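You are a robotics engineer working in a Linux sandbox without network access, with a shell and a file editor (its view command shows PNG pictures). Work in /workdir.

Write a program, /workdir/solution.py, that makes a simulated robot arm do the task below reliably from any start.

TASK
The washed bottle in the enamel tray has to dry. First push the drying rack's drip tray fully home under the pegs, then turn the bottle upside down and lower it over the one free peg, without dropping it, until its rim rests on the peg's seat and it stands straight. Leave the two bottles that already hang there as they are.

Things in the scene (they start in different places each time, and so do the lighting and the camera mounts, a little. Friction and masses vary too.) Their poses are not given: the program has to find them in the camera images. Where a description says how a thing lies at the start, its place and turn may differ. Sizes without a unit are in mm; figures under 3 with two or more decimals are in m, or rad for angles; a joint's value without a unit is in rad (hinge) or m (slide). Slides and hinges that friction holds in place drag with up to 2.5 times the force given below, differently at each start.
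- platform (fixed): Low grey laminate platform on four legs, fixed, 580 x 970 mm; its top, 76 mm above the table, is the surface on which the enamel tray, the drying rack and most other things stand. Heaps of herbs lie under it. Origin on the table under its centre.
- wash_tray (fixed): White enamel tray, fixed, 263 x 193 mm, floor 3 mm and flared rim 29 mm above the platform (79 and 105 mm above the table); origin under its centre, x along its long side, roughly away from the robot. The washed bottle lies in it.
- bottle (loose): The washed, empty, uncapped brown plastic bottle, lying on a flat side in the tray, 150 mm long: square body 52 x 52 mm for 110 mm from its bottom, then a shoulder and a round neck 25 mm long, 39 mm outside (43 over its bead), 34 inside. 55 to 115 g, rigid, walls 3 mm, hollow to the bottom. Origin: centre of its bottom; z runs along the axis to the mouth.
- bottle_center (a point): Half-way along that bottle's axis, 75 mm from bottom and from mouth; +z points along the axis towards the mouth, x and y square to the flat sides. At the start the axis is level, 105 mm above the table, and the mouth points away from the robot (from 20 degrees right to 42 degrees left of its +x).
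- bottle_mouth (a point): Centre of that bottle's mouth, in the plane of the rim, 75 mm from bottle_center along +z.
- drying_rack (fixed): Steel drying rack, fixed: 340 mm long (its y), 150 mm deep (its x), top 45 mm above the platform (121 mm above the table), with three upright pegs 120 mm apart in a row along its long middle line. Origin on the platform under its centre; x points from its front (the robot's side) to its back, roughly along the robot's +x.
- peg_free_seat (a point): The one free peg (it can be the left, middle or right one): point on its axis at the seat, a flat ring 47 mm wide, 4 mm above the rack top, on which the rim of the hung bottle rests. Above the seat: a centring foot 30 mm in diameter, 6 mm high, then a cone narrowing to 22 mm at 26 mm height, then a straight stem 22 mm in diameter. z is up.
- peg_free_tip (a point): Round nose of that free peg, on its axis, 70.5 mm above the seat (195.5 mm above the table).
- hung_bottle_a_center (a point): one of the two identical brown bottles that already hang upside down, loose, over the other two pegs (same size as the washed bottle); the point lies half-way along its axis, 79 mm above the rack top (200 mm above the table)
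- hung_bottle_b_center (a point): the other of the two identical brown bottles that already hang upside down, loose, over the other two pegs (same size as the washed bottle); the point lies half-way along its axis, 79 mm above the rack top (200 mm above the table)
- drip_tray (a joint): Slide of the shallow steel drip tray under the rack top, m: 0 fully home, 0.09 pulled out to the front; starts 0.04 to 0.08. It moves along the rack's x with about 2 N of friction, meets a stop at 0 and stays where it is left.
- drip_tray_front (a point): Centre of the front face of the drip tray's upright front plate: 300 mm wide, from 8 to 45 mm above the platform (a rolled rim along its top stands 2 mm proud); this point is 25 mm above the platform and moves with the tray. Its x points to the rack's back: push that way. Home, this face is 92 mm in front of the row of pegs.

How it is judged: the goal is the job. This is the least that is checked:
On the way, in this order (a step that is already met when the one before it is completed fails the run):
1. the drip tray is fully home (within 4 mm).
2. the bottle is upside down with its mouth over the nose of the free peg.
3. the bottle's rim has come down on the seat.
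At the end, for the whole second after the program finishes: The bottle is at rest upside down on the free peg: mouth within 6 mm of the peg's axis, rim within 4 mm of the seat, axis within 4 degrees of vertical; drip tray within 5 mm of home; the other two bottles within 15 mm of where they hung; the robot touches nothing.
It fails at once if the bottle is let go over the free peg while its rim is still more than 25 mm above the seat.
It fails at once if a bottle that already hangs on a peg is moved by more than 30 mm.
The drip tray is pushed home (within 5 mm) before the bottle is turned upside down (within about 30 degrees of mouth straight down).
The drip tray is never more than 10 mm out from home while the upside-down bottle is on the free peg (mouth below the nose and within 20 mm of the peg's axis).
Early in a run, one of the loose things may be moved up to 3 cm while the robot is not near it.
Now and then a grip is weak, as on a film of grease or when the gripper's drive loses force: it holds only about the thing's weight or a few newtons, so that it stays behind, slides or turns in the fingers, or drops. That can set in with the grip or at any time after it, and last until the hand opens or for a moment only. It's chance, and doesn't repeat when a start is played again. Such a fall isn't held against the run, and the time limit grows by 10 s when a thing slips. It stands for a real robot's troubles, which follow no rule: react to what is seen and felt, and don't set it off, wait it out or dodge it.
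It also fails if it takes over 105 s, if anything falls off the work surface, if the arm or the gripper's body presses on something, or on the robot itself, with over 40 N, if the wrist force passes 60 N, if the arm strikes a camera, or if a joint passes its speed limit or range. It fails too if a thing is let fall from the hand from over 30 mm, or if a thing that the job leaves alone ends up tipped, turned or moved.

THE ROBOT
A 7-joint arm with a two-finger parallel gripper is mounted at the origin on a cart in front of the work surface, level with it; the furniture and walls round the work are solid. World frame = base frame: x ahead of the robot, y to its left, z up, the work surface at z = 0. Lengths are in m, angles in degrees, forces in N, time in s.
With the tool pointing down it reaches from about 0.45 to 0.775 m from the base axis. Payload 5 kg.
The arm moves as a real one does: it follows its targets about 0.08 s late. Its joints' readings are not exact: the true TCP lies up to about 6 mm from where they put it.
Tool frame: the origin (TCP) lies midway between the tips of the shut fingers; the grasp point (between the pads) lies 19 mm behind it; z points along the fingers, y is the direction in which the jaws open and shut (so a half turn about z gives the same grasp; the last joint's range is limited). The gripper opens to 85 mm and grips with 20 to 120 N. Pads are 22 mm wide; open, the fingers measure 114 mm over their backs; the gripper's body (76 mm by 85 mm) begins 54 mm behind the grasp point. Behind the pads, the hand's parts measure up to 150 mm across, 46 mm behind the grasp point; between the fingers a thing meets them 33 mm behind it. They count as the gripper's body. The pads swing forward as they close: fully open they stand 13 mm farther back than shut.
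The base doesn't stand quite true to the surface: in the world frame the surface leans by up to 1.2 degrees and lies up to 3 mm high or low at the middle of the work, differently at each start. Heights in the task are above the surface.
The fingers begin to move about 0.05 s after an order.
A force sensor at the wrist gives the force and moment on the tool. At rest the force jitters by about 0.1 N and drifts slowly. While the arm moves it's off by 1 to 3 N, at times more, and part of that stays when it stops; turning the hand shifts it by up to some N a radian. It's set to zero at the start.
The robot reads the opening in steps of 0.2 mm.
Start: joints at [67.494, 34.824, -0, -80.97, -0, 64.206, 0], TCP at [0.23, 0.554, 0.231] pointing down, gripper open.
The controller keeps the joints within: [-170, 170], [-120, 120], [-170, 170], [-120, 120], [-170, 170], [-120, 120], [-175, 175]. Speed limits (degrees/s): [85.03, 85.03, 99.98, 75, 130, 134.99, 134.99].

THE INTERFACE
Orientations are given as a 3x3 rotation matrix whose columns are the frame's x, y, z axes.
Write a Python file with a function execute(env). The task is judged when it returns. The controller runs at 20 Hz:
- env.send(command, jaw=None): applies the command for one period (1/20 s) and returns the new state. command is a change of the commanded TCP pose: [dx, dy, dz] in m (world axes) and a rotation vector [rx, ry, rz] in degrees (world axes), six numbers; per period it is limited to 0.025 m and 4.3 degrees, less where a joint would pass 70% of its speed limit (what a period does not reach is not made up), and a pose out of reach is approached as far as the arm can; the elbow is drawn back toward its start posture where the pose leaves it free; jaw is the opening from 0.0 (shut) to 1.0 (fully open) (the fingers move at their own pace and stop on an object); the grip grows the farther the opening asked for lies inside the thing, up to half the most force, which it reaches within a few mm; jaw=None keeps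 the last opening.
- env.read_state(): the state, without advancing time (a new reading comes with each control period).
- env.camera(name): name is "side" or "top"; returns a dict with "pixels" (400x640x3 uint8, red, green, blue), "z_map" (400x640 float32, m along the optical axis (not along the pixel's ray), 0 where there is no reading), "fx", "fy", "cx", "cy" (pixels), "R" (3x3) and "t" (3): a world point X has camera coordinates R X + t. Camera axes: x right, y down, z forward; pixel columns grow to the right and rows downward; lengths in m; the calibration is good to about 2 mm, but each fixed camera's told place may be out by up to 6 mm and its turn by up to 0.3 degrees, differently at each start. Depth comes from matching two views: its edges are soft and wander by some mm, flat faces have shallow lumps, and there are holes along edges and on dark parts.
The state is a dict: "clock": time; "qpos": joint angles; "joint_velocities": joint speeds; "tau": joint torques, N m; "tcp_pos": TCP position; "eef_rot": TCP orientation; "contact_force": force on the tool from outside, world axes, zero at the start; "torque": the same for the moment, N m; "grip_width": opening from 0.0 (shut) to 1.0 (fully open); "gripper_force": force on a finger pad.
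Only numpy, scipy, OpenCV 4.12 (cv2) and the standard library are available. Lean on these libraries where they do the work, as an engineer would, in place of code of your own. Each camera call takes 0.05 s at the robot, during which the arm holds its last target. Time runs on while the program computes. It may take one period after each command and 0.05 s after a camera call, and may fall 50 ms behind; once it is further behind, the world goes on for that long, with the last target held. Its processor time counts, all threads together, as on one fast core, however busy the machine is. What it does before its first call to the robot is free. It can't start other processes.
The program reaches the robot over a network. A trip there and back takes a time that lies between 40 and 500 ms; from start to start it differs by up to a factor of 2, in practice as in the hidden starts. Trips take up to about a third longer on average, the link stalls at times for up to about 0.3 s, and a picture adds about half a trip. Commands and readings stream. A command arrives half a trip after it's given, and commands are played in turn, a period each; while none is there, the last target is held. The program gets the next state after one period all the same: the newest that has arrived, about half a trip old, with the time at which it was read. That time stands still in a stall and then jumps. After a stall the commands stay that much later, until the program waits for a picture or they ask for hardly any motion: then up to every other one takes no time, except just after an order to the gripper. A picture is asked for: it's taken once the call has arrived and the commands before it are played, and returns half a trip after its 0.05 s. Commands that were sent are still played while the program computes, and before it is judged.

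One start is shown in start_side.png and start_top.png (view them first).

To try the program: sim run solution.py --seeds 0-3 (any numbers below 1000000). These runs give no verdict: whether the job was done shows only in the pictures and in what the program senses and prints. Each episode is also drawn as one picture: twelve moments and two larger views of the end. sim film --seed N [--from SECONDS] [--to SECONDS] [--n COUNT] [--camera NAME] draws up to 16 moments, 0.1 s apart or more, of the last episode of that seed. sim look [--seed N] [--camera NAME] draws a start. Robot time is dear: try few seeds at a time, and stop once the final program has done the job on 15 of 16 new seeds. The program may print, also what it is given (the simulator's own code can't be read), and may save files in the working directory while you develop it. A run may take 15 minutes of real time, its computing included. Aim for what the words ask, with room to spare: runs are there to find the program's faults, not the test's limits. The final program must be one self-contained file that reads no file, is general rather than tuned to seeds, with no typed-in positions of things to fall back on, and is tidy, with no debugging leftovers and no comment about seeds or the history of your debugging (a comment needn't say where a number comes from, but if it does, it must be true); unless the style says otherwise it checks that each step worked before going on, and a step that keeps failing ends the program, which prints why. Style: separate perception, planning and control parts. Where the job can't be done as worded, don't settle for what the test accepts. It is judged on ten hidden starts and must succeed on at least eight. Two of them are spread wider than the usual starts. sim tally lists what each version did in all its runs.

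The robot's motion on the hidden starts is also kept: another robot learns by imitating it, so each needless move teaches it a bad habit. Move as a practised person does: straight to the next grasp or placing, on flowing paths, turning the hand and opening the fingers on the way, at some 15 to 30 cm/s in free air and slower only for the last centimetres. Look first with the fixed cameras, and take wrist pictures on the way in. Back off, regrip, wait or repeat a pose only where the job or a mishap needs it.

View /workdir/start_side.png

View /workdir/start_top.png

```bash
cd /workdir; ls -la; sim --help; sim run --help; python3 -c "import sys,numpy,scipy,cv2;print(sys.version,numpy.__version__,scipy.__version__)"; nproc; python3 -c "import matplotlib"
```

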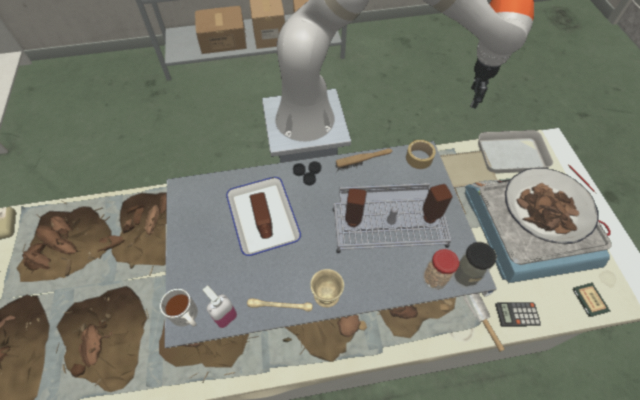

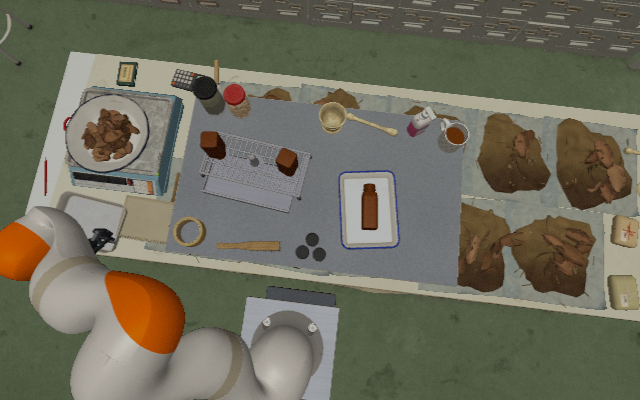

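```text
total 728
drwxr-xr-x  3 agent agent   4096 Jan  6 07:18 .
drwxr-xr-x 23 root  root    4096 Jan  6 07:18 ..
drwxr-xr-x  2 agent agent   4096 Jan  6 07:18 pics
-rw-r--r--  1 agent agent 325850 Jan  1  1970 start_side.png
-rw-r--r--  1 agent agent 405229 Jan  1  1970 start_top.png
usage: sim [-h] {run,look,film,tally} ...

positional arguments:
  {run,look,film,tally}

options:
  -h, --help            show this help message and exit
usage: sim run [-h] [--seeds SEEDS] [--film] program

positional arguments:
  program

options:
  -h, --help     show this help message and exit
  --seeds SEEDS
  --film
3.13.15 (main, Aug  5 2026, 12:25:43) [GCC 15.3.0] 2.3.5 1.16.1
4
Traceback (most recent call last):
  File "<string>", line 1, in <module>
    import matplotlib
ModuleNotFoundError: No module named 'matplotlib'
```

```bash
cd /workdir; sim look --help; sim film --help; sim tally; ls pics; mkdir -p data
cat > grab.py <<'E'
import numpy as np, pickle, time, os
def execute(env):
    s=env.read_state()
    d={'state':s}
    for n in ('side','top'):
        d[n]=env.camera(n); print(n, env.read_state()['clock'])
    for n in ('side','top'):
        d[n+'2']=env.camera(n)
    k=len(os.listdir('/workdir/data'))
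    pickle.dump(d,open('/workdir/data/s%d_%d.pkl'%(k,int(d['top']['t'][0]*1e6)%100000),'wb'))
    print(s)
    for n in ('side','top'):
        c=d[n]; print(n,c['fx'],c['fy'],c['cx'],c['cy'],c['R'],-c['R'].T@c['t'])
E
sim run grab.py --seeds 0; ls data pics
```

```text
usage: sim look [-h] [--seed SEED] [--camera CAMERA]

options:
  -h, --help       show this help message and exit
  --seed SEED
  --camera CAMERA
usage: sim film [-h] [--seed SEED] [--from START] [--to STOP] [--n N]
                [--camera CAMERA]

options:
  -h, --help       show this help message and exit
  --seed SEED
  --from START
  --to STOP
  --n N
  --camera CAMERA
no runs yet
seed 0: ran (2.83 s)
  peaks (forces smoothed over 0.04 s; joint_speed as a share of its limit): {'wrist_N': 0.04, 'joint_speed': 0.0}
  printed:
    side 0.2667
    top 0.675
    {'clock': 0.0, 'qpos': array([ 6.74942647e+01,  3.48243039e+01,  3.12698066e-04, -8.09703123e+01,
           -4.38532459e-06,  6.42052494e+01,  3.08204856e-04]), 'joint_velocities': array([-0.03567064, -0.02206428, -0.02627215, -0.00606927,  0.02234043,
            0.06417561,  0.00679792]), 'tau': array([-3.18501588e-01, -5.84597379e+01, -7.39529206e-01,  2.36925077e+01,
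           -6.58395255e-01,  3.79443754e-02,  2.41309769e-02]), 'tcp_pos': array([0.22965909, 0.55429717, 0.23132236]), 'eef_rot': array([[ 3.82776710e-01,  9.23840890e-01, -1.91701295e-06],
           [ 9.23840890e-01, -3.82776710e-01,  3.33541421e-06],
           [ 2.34760412e-06, -3.04773382e-06, -1.00000000e+00]]), 'contact_force': array([0., 0., 0.]), 'torque': array([-0.0014155 , -0.0009156 , -0.00212914]), 'gripper_force': 0.0, 'grip_width': 1.0000819672131147}
    side 419.3842180650865 419.3842180650865 312.35741518617107 202.5650880657246 [[ 0.12368853  0.99231517  0.00342698]
     [ 0.84011911 -0.10287865 -0.53255597]
     [-0.5281108   0.06875013 -0.84638785]] [ 1.17818862 -0.16151411  1.24975681]
    top 403.9658227673166 403.9658227673166 319.78110799967277 189.5064599262882 [[-0.00454663 -0.99993902 -0.01006403]
     [-0.97922555  0.00649225 -0.20267013]
     [ 0.20272311  0.00893349 -0.97919535]] [ 0.24330284 -0.05474174  1.42655243]
1 run
data:
s0_60725.pkl

pics:
```

```bash
cd /workdir; cat > grab.py <<'E'
import numpy as np, pickle, time, os
def execute(env):
    s=env.read_state()
    d={'state':s}
    for n in ('side','top'):
        d[n]=env.camera(n)
    k=int(d['top']['t'][0]*1e6)%100000
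    pickle.dump(d,open('/workdir/data/k%d.pkl'%k,'wb'))
    print(k, env.read_state()['clock'], s['qpos'].round(1))
E
sim run grab.py --seeds 1-11 | grep -v peaks; ls data pics . 
```

```text
seed 1: ran (2.02 s)
  printed:
    50244 0.6 [ 67.5  34.8   0.  -81.    0.   64.2  -0. ]
seed 2: ran (1.97 s)
  printed:
    61911 0.5833 [ 67.5  34.8   0.  -81.   -0.   64.2   0. ]
seed 3: ran (2.02 s)
  printed:
    52752 0.625 [ 67.5  34.8  -0.  -81.    0.   64.2   0. ]
seed 4: ran (2.08 s)
  printed:
    77553 0.6167 [ 67.5  34.8   0.  -81.    0.   64.2  -0. ]
seed 5: ran (2.16 s)
  printed:
    62477 0.775 [ 67.5  34.8   0.  -81.    0.   64.2  -0. ]
seed 6: ran (2.02 s)
  printed:
    26145 0.6167 [ 67.5  34.8   0.  -81.   -0.   64.2  -0. ]
seed 7: ran (2.31 s)
  printed:
    26572 0.8667 [ 67.5  34.8   0.  -81.    0.   64.2  -0. ]
seed 8: ran (2.05 s)
  printed:
    83498 0.6417 [ 67.5  34.8  -0.  -81.    0.   64.2   0. ]
seed 9: ran (2.07 s)
  printed:
    22203 0.6833 [ 67.5  34.8   0.  -81.   -0.   64.2   0. ]
seed 10: ran (2.1 s)
  printed:
    38944 0.6917 [ 67.5  34.8   0.  -81.    0.   64.2  -0. ]
seed 11: ran (2.1 s)
  printed:
    40046 0.6583 [ 67.5  34.8  -0.  -81.    0.   64.2  -0. ]
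11 run
.:
data
grab.py
pics
start_side.png
start_top.png

data:
k22203.pkl
k26145.pkl
k26572.pkl
k38944.pkl
k40046.pkl
k50244.pkl
k52752.pkl
k61911.pkl
k62477.pkl
k77553.pkl
k83498.pkl
s0_60725.pkl

pics:
```

```bash
cd /workdir; i=1; for k in 50244 61911 52752 77553 62477 26145 26572 83498 22203 38944 40046; do mv data/k$k.pkl data/s$i.pkl; i=$((i+1)); done; mv data/s0_*.pkl data/s0.pkl
cat > viz.py <<'E'
import numpy as np, pickle, cv2
def load(i): return pickle.load(open(f'data/s{i}.pkl','rb'))
def cloud(c):
    v,u=np.mgrid[0:400,0:640]; z=c['z_map']
    P=np.stack([(u-c['cx'])/c['fx']*z,(v-c['cy'])/c['fy']*z,z],-1)
    return (P-c['t'])@c['R']
if __name__=='__main__':
  for n in ('top','side'):
    ims=[cv2.resize(load(i)[n]['pixels'][50:330,120:540,::-1],None,fx=1.3,fy=1.3) for i in range(12)]
    cv2.imwrite(f'pics/all_{n}.png',np.vstack([np.hstack(ims[r*3:r*3+3]) for r in range(4)]))
  d=load(0); rows=[]
  for n,sl in (('top',np.s_[110:270,180:420]),('side',np.s_[140:300,220:460])):
    c=d[n]; W=cloud(c); h=np.clip((W[...,2]-0.06)/0.23,0,1); im=cv2.applyColorMap((h*255).astype('u1'),cv2.COLORMAP_TURBO); im[c['z_map']==0]=0
    rows.append(np.hstack([cv2.resize(x[sl],None,fx=4,fy=4,interpolation=cv2.INTER_NEAREST) for x in (c['pixels'][...,::-1],im)]))
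  cv2.imwrite('pics/z.png',np.vstack(rows))
E
python3 viz.py
```

View /workdir/pics/all_top.png

View /workdir/pics/all_side.png

View /workdir/pics/z.png

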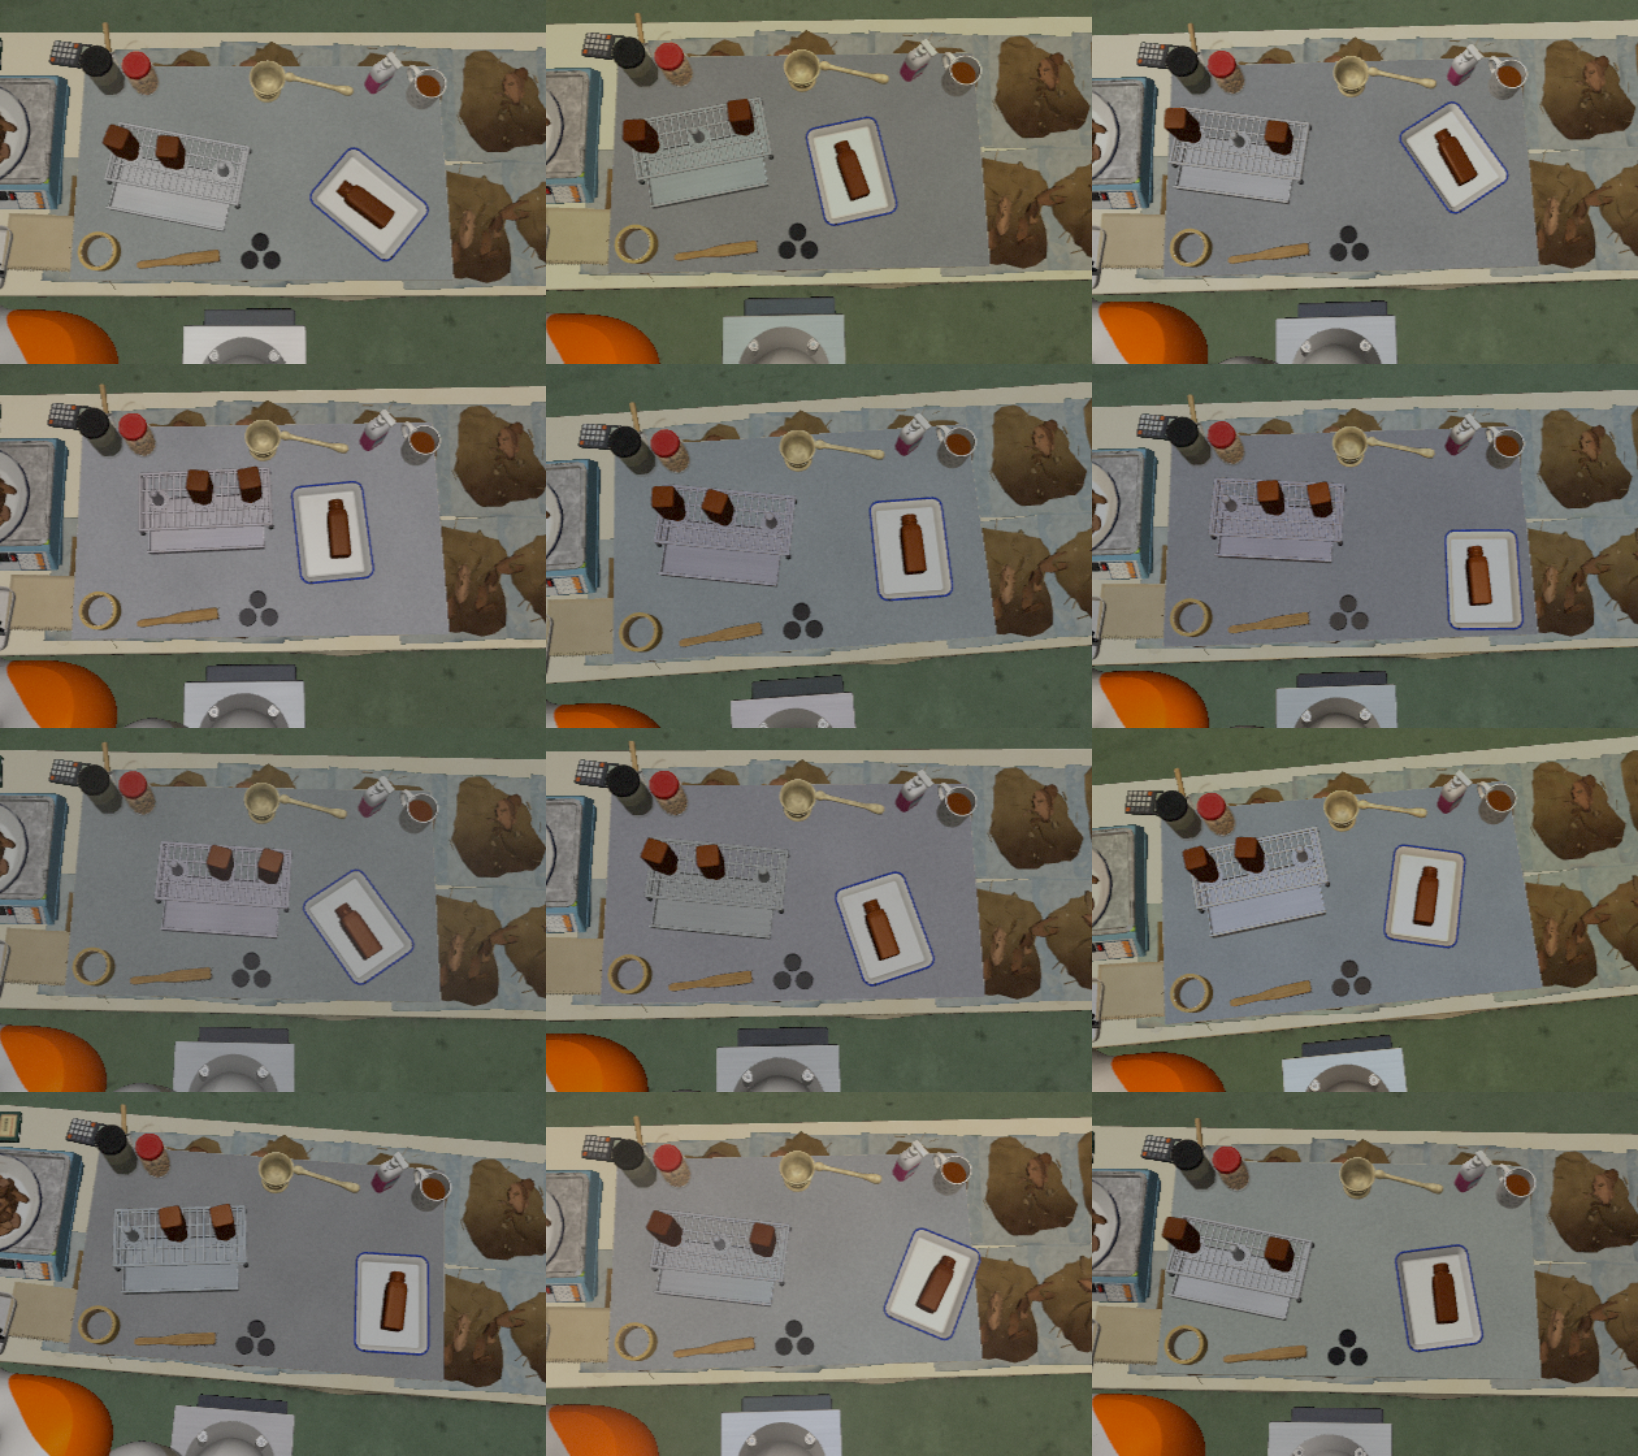

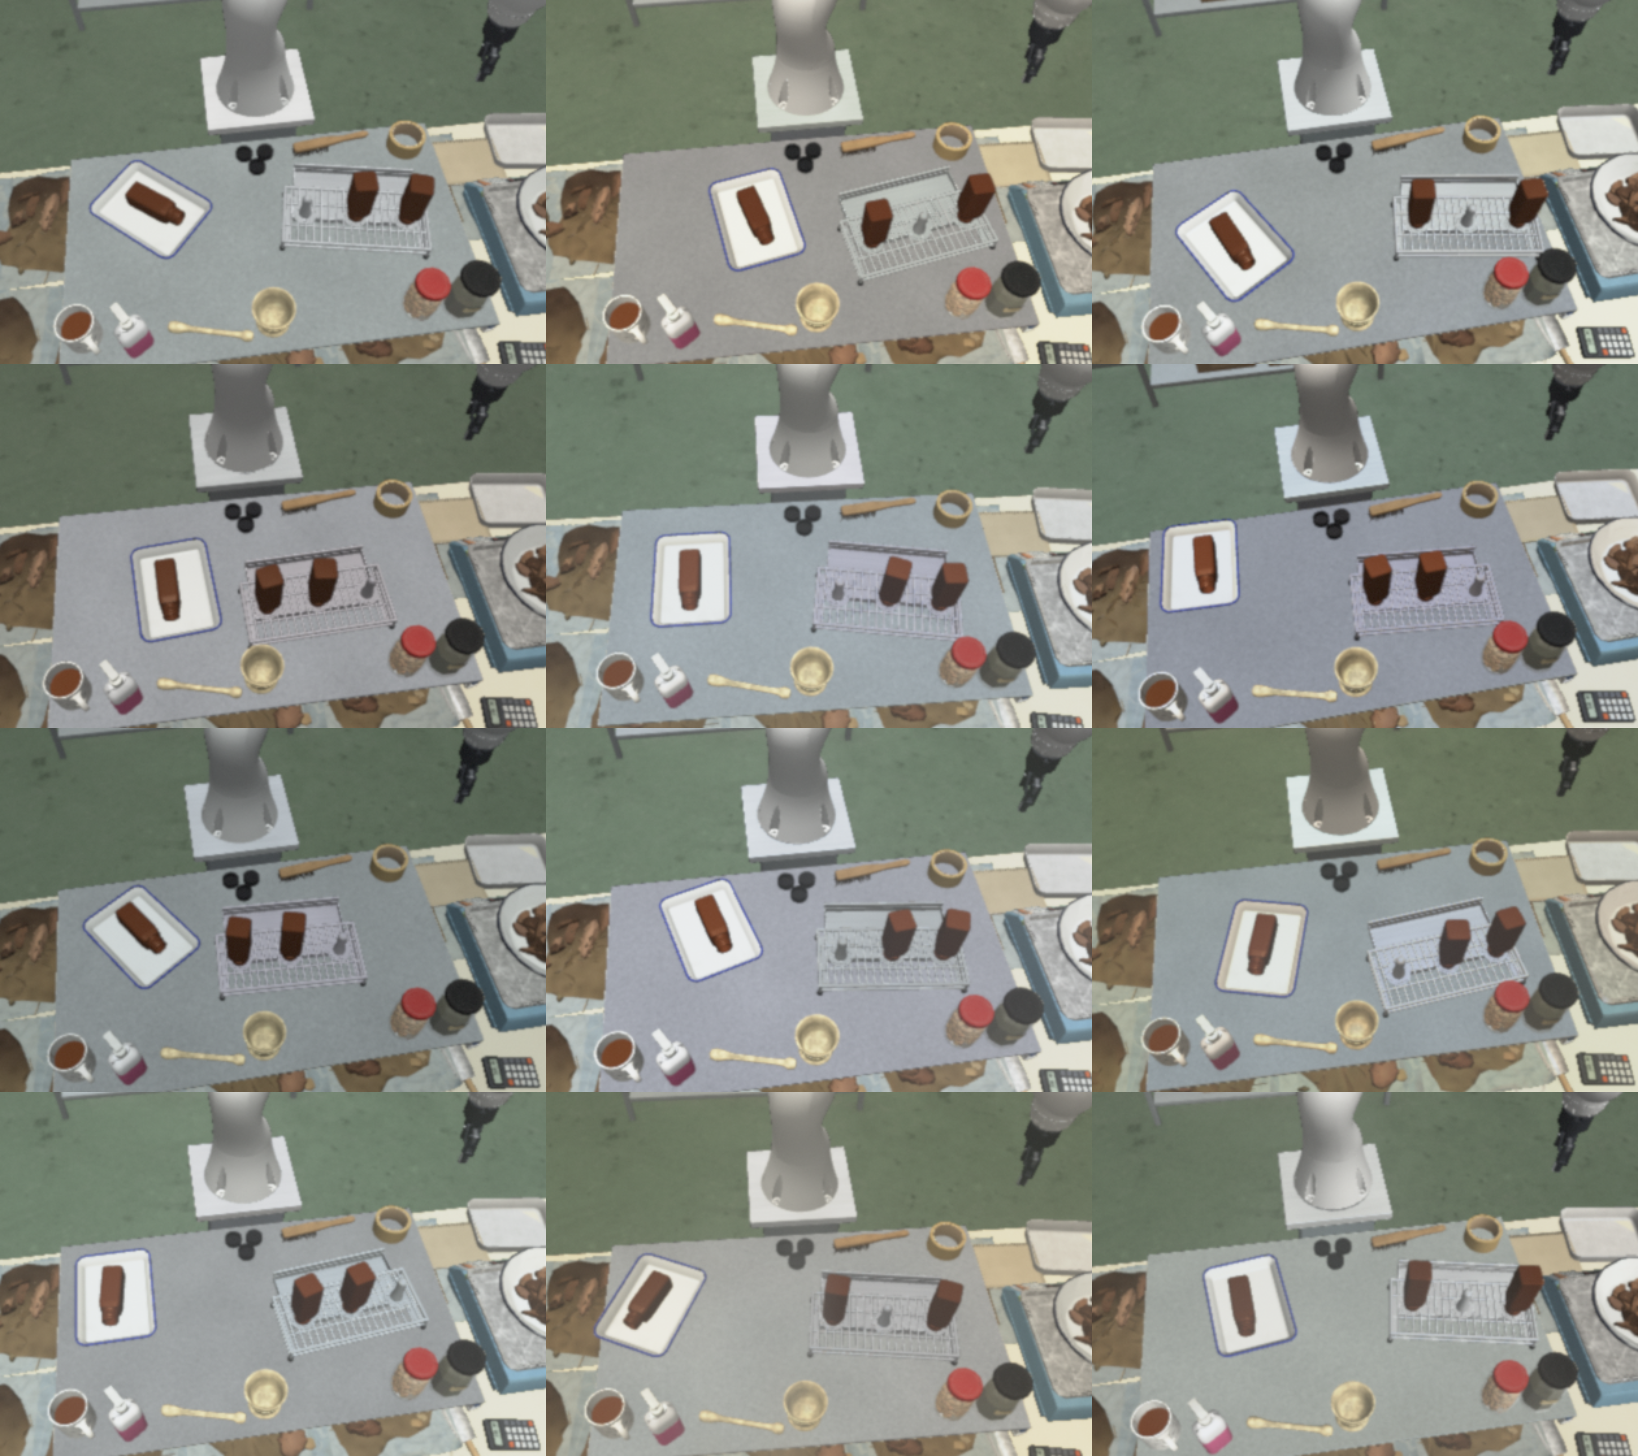

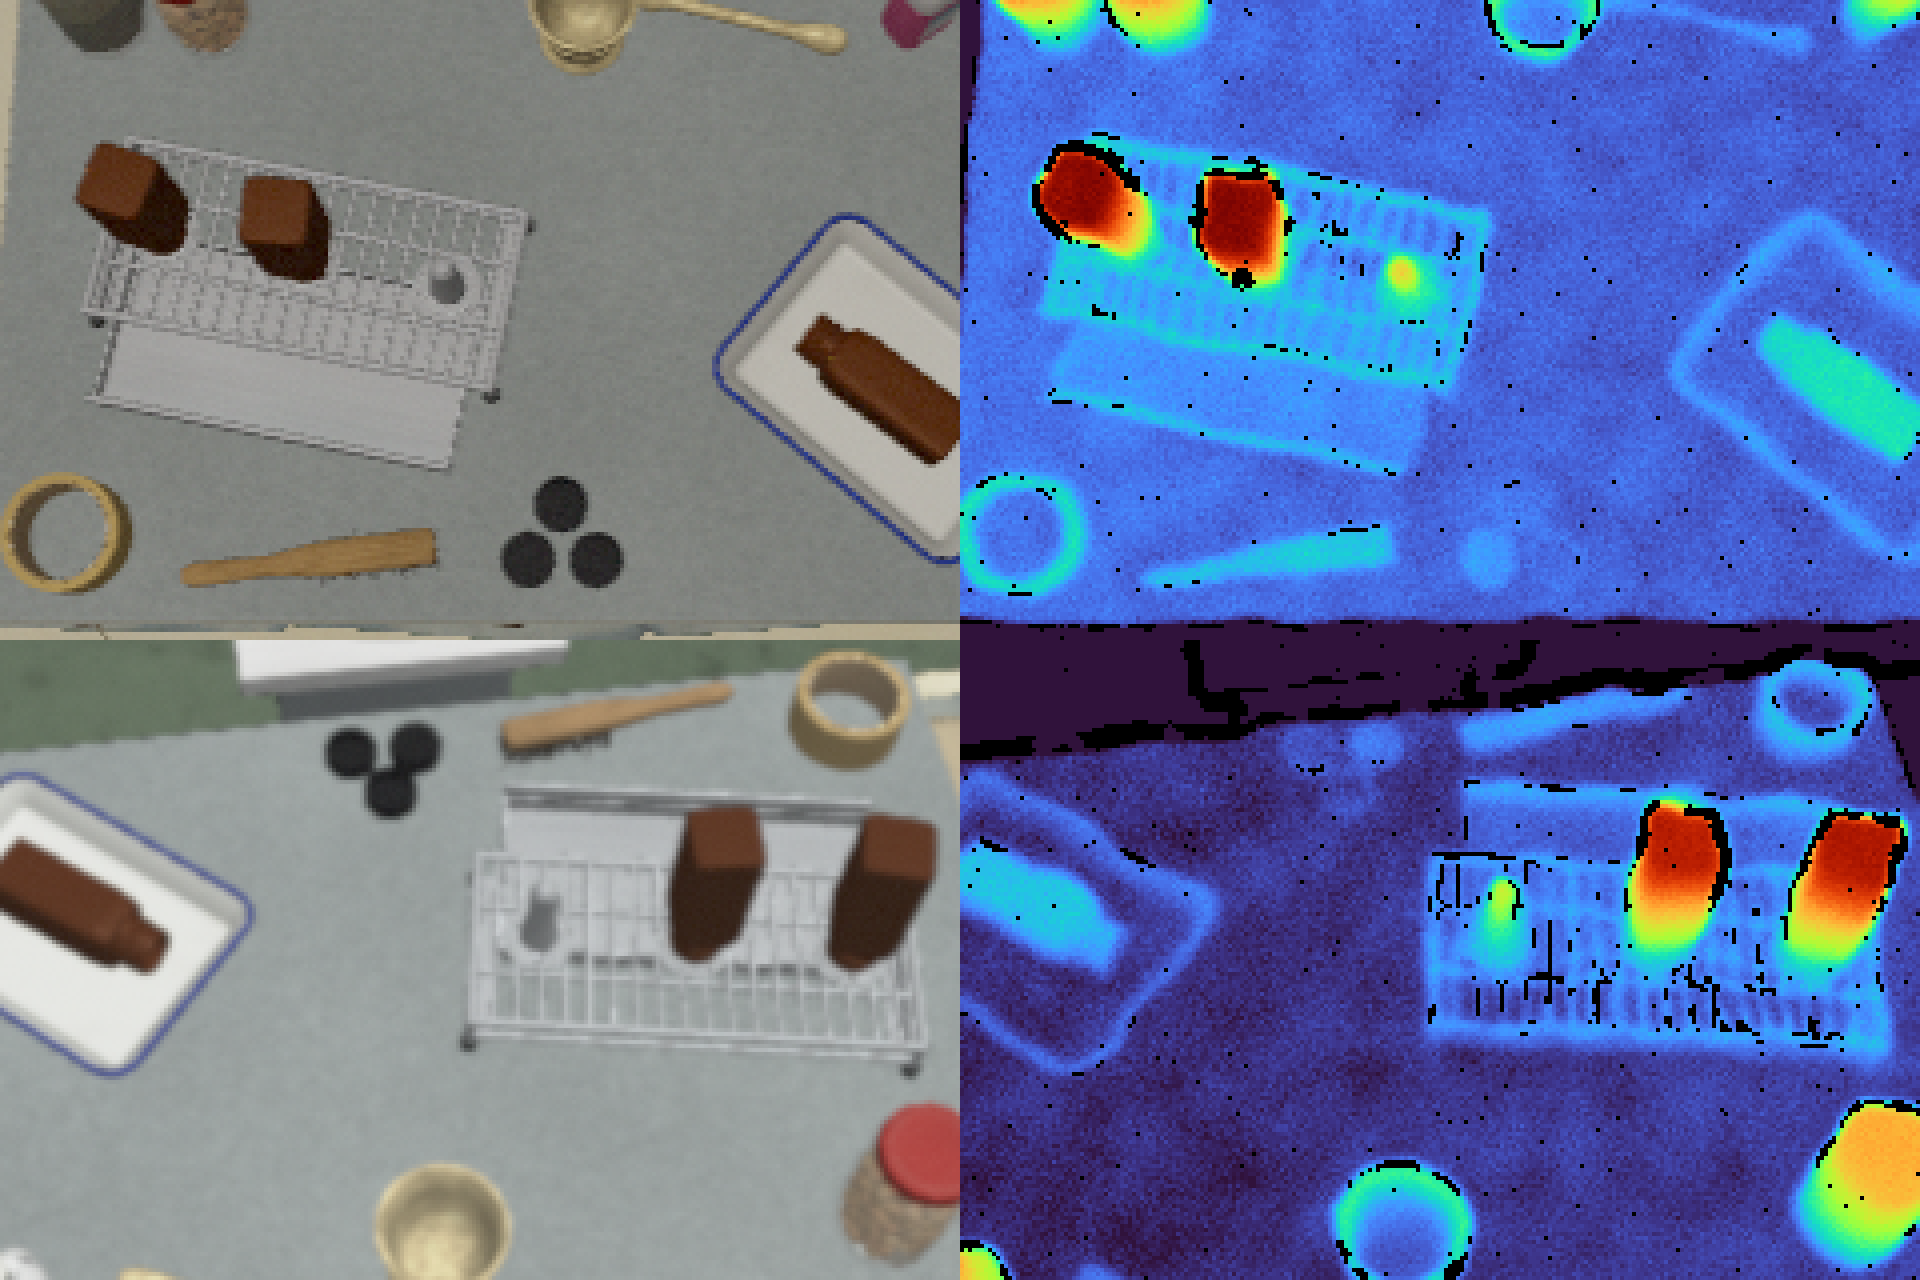

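```bash
cd /workdir; cat > a1.py <<'E'
from viz import *
np.set_printoptions(precision=4,suppress=True,linewidth=200)
for i in range(12):
  d=load(i)
  for n in ('top','side'):
    c=d[n]; W=cloud(c); px=c['pixels'].astype(float)
    m=(c['z_map']>0)&(W[...,0]>.35)&(W[...,0]<.85)&(abs(W[...,1])<.42)&(abs(W[...,2]-.076)<.03)
    P=W[m]; A=np.c_[P[:,0]-.6,P[:,1],np.ones(len(P))]; k=np.ones(len(P),bool)
    for t in (.015,.008,.005,.004,.004):
        co=np.linalg.lstsq(A[k],P[k,2],rcond=None)[0]; k=abs(A@co-P[:,2])<t
    h=W[...,2]-(co[0]*(W[...,0]-.6)+co[1]*W[...,1]+co[2])
    br=(px[...,0]>1.35*px[...,1])&(px[...,0]>1.5*px[...,2])&(c['z_map']>0)&(W[...,0]>.35)&(W[...,0]<.76)&(abs(W[...,1])<.46)
    out=[]
    for lo,hi in ((.04,.065),(.19,.215)):
        N,L,S,_=cv2.connectedComponentsWithStats((br&(h>lo)&(h<hi)).astype('u1'))
        for j in range(1,N):
            if S[j,4]>(300 if lo<.1 else 100): out.append(np.r_[W[L==j].mean(0)[:2],np.median(h[L==j])].round(3))
    print(i,n,np.degrees(co[:2]).round(2),co[2].round(4),np.std((A@co-P[:,2])[k]).round(4),*out, (-c['R'].T@c['t']).round(2))
E
python3 a1.py
```

```text
0 top [-0.37  0.6 ] 0.0875 0.0021 [ 0.452 -0.307  0.049] [0.578 0.28  0.195] [0.558 0.163 0.197] [ 0.24 -0.05  1.43]
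0 side [-0.52  0.83] 0.0717 0.0021 [ 0.452 -0.308  0.051] [0.56  0.166 0.196] [0.582 0.285 0.198] [ 1.18 -0.16  1.25]
1 top [-1.08  0.24] 0.0692 0.0021 [ 0.505 -0.172  0.052] [0.622 0.097 0.197] [0.578 0.326 0.198] [ 0.27 -0.05  1.42]
1 side [-1.33  0.02] 0.0757 0.0021 [ 0.517 -0.184  0.051] [0.592 0.319 0.196] [0.634 0.084 0.194] [ 1.22 -0.14  1.26]
2 top [0.34 0.9 ] 0.0825 0.0021 [ 0.55  -0.324  0.052] [0.623 0.348 0.197] [0.585 0.113 0.196] [ 0.22 -0.08  1.45]
2 side [0.4  0.98] 0.0719 0.0021 [ 0.562 -0.323  0.051] [0.635 0.352 0.197] [0.596 0.116 0.196] [ 1.2  -0.17  1.27]
3 top [1.15 0.04] 0.0711 0.0021 [ 0.532 -0.256  0.051] [ 0.619 -0.03   0.197] [0.615 0.089 0.198] [ 0.22 -0.07  1.44]
3 side [ 0.96 -0.03] 0.072 0.0021 [ 0.539 -0.252  0.053] [0.623 0.091 0.199] [ 0.627 -0.03   0.198] [ 1.15 -0.16  1.27]
4 top [-0.9  -0.13] 0.0697 0.0021 [ 0.502 -0.328  0.051] [0.626 0.257 0.198] [0.604 0.141 0.197] [ 0.26 -0.05  1.42]
4 side [-0.97 -0.17] 0.0797 0.0021 [ 0.514 -0.337  0.052] [0.616 0.132 0.197] [0.635 0.248 0.197] [ 1.2  -0.14  1.27]
5 top [0.01 0.93] 0.0693 0.0021 [ 0.411 -0.377  0.053] [0.609 0.132 0.199] [0.597 0.013 0.197] [ 0.22 -0.08  1.45]
5 side [-0.18  1.08] 0.0818 0.0021 [ 0.425 -0.377  0.051] [0.618 0.13  0.197] [0.609 0.009 0.197] [ 1.21 -0.17  1.25]
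6 top [-1.04 -0.1 ] 0.0796 0.0021 [ 0.44  -0.313  0.05 ] [0.581 0.035 0.197] [ 0.574 -0.085  0.198] [ 0.25 -0.07  1.45]
6 side [-0.91  0.19] 0.0778 0.0021 [ 0.451 -0.308  0.052] [0.593 0.038 0.198] [ 0.589 -0.076  0.198] [ 1.2  -0.16  1.27]
7 top [0.54 0.84] 0.0742 0.0021 [ 0.429 -0.264  0.052] [0.594 0.261 0.198] [0.579 0.142 0.197] [ 0.23 -0.06  1.41]
7 side [0.29 1.03] 0.0783 0.0021 [ 0.438 -0.264  0.051] [0.585 0.142 0.197] [0.598 0.263 0.198] [ 1.17 -0.19  1.25]
8 top [-0.47 -0.18] 0.0793 0.0021 [ 0.519 -0.257  0.051] [0.643 0.169 0.196] [0.629 0.289 0.197] [ 0.23 -0.04  1.44]
8 side [-0.44 -0.16] 0.0769 0.0021 [ 0.528 -0.26   0.052] [0.64  0.287 0.198] [0.652 0.166 0.199] [ 1.21 -0.14  1.26]
9 top [-0.9  -0.51] 0.0732 0.0021 [ 0.459 -0.385  0.051] [0.605 0.063 0.198] [0.589 0.176 0.199] [ 0.23 -0.05  1.45]
9 side [-0.98 -0.2 ] 0.0725 0.0021 [ 0.458 -0.387  0.05 ] [0.59  0.18  0.197] [0.602 0.061 0.195] [ 1.21 -0.16  1.25]
10 top [-0.79  0.76] 0.0816 0.0021 [ 0.46  -0.409  0.053] [0.595 0.261 0.196] [0.563 0.023 0.197] [ 0.25 -0.07  1.45]
10 side [-1.07  0.59] 0.0781 0.0021 [0.601 0.266 0.197] [ 1.21 -0.14  1.24]
11 top [-0.07 -0.25] 0.0734 0.0021 [ 0.456 -0.282  0.052] [0.574 0.355 0.196] [0.526 0.12  0.196] [ 0.21 -0.04  1.41]
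11 side [ 0.19 -0.24] 0.0718 0.0021 [0.543 0.119 0.198] [0.586 0.355 0.197] [ 1.17 -0.14  1.26]
```

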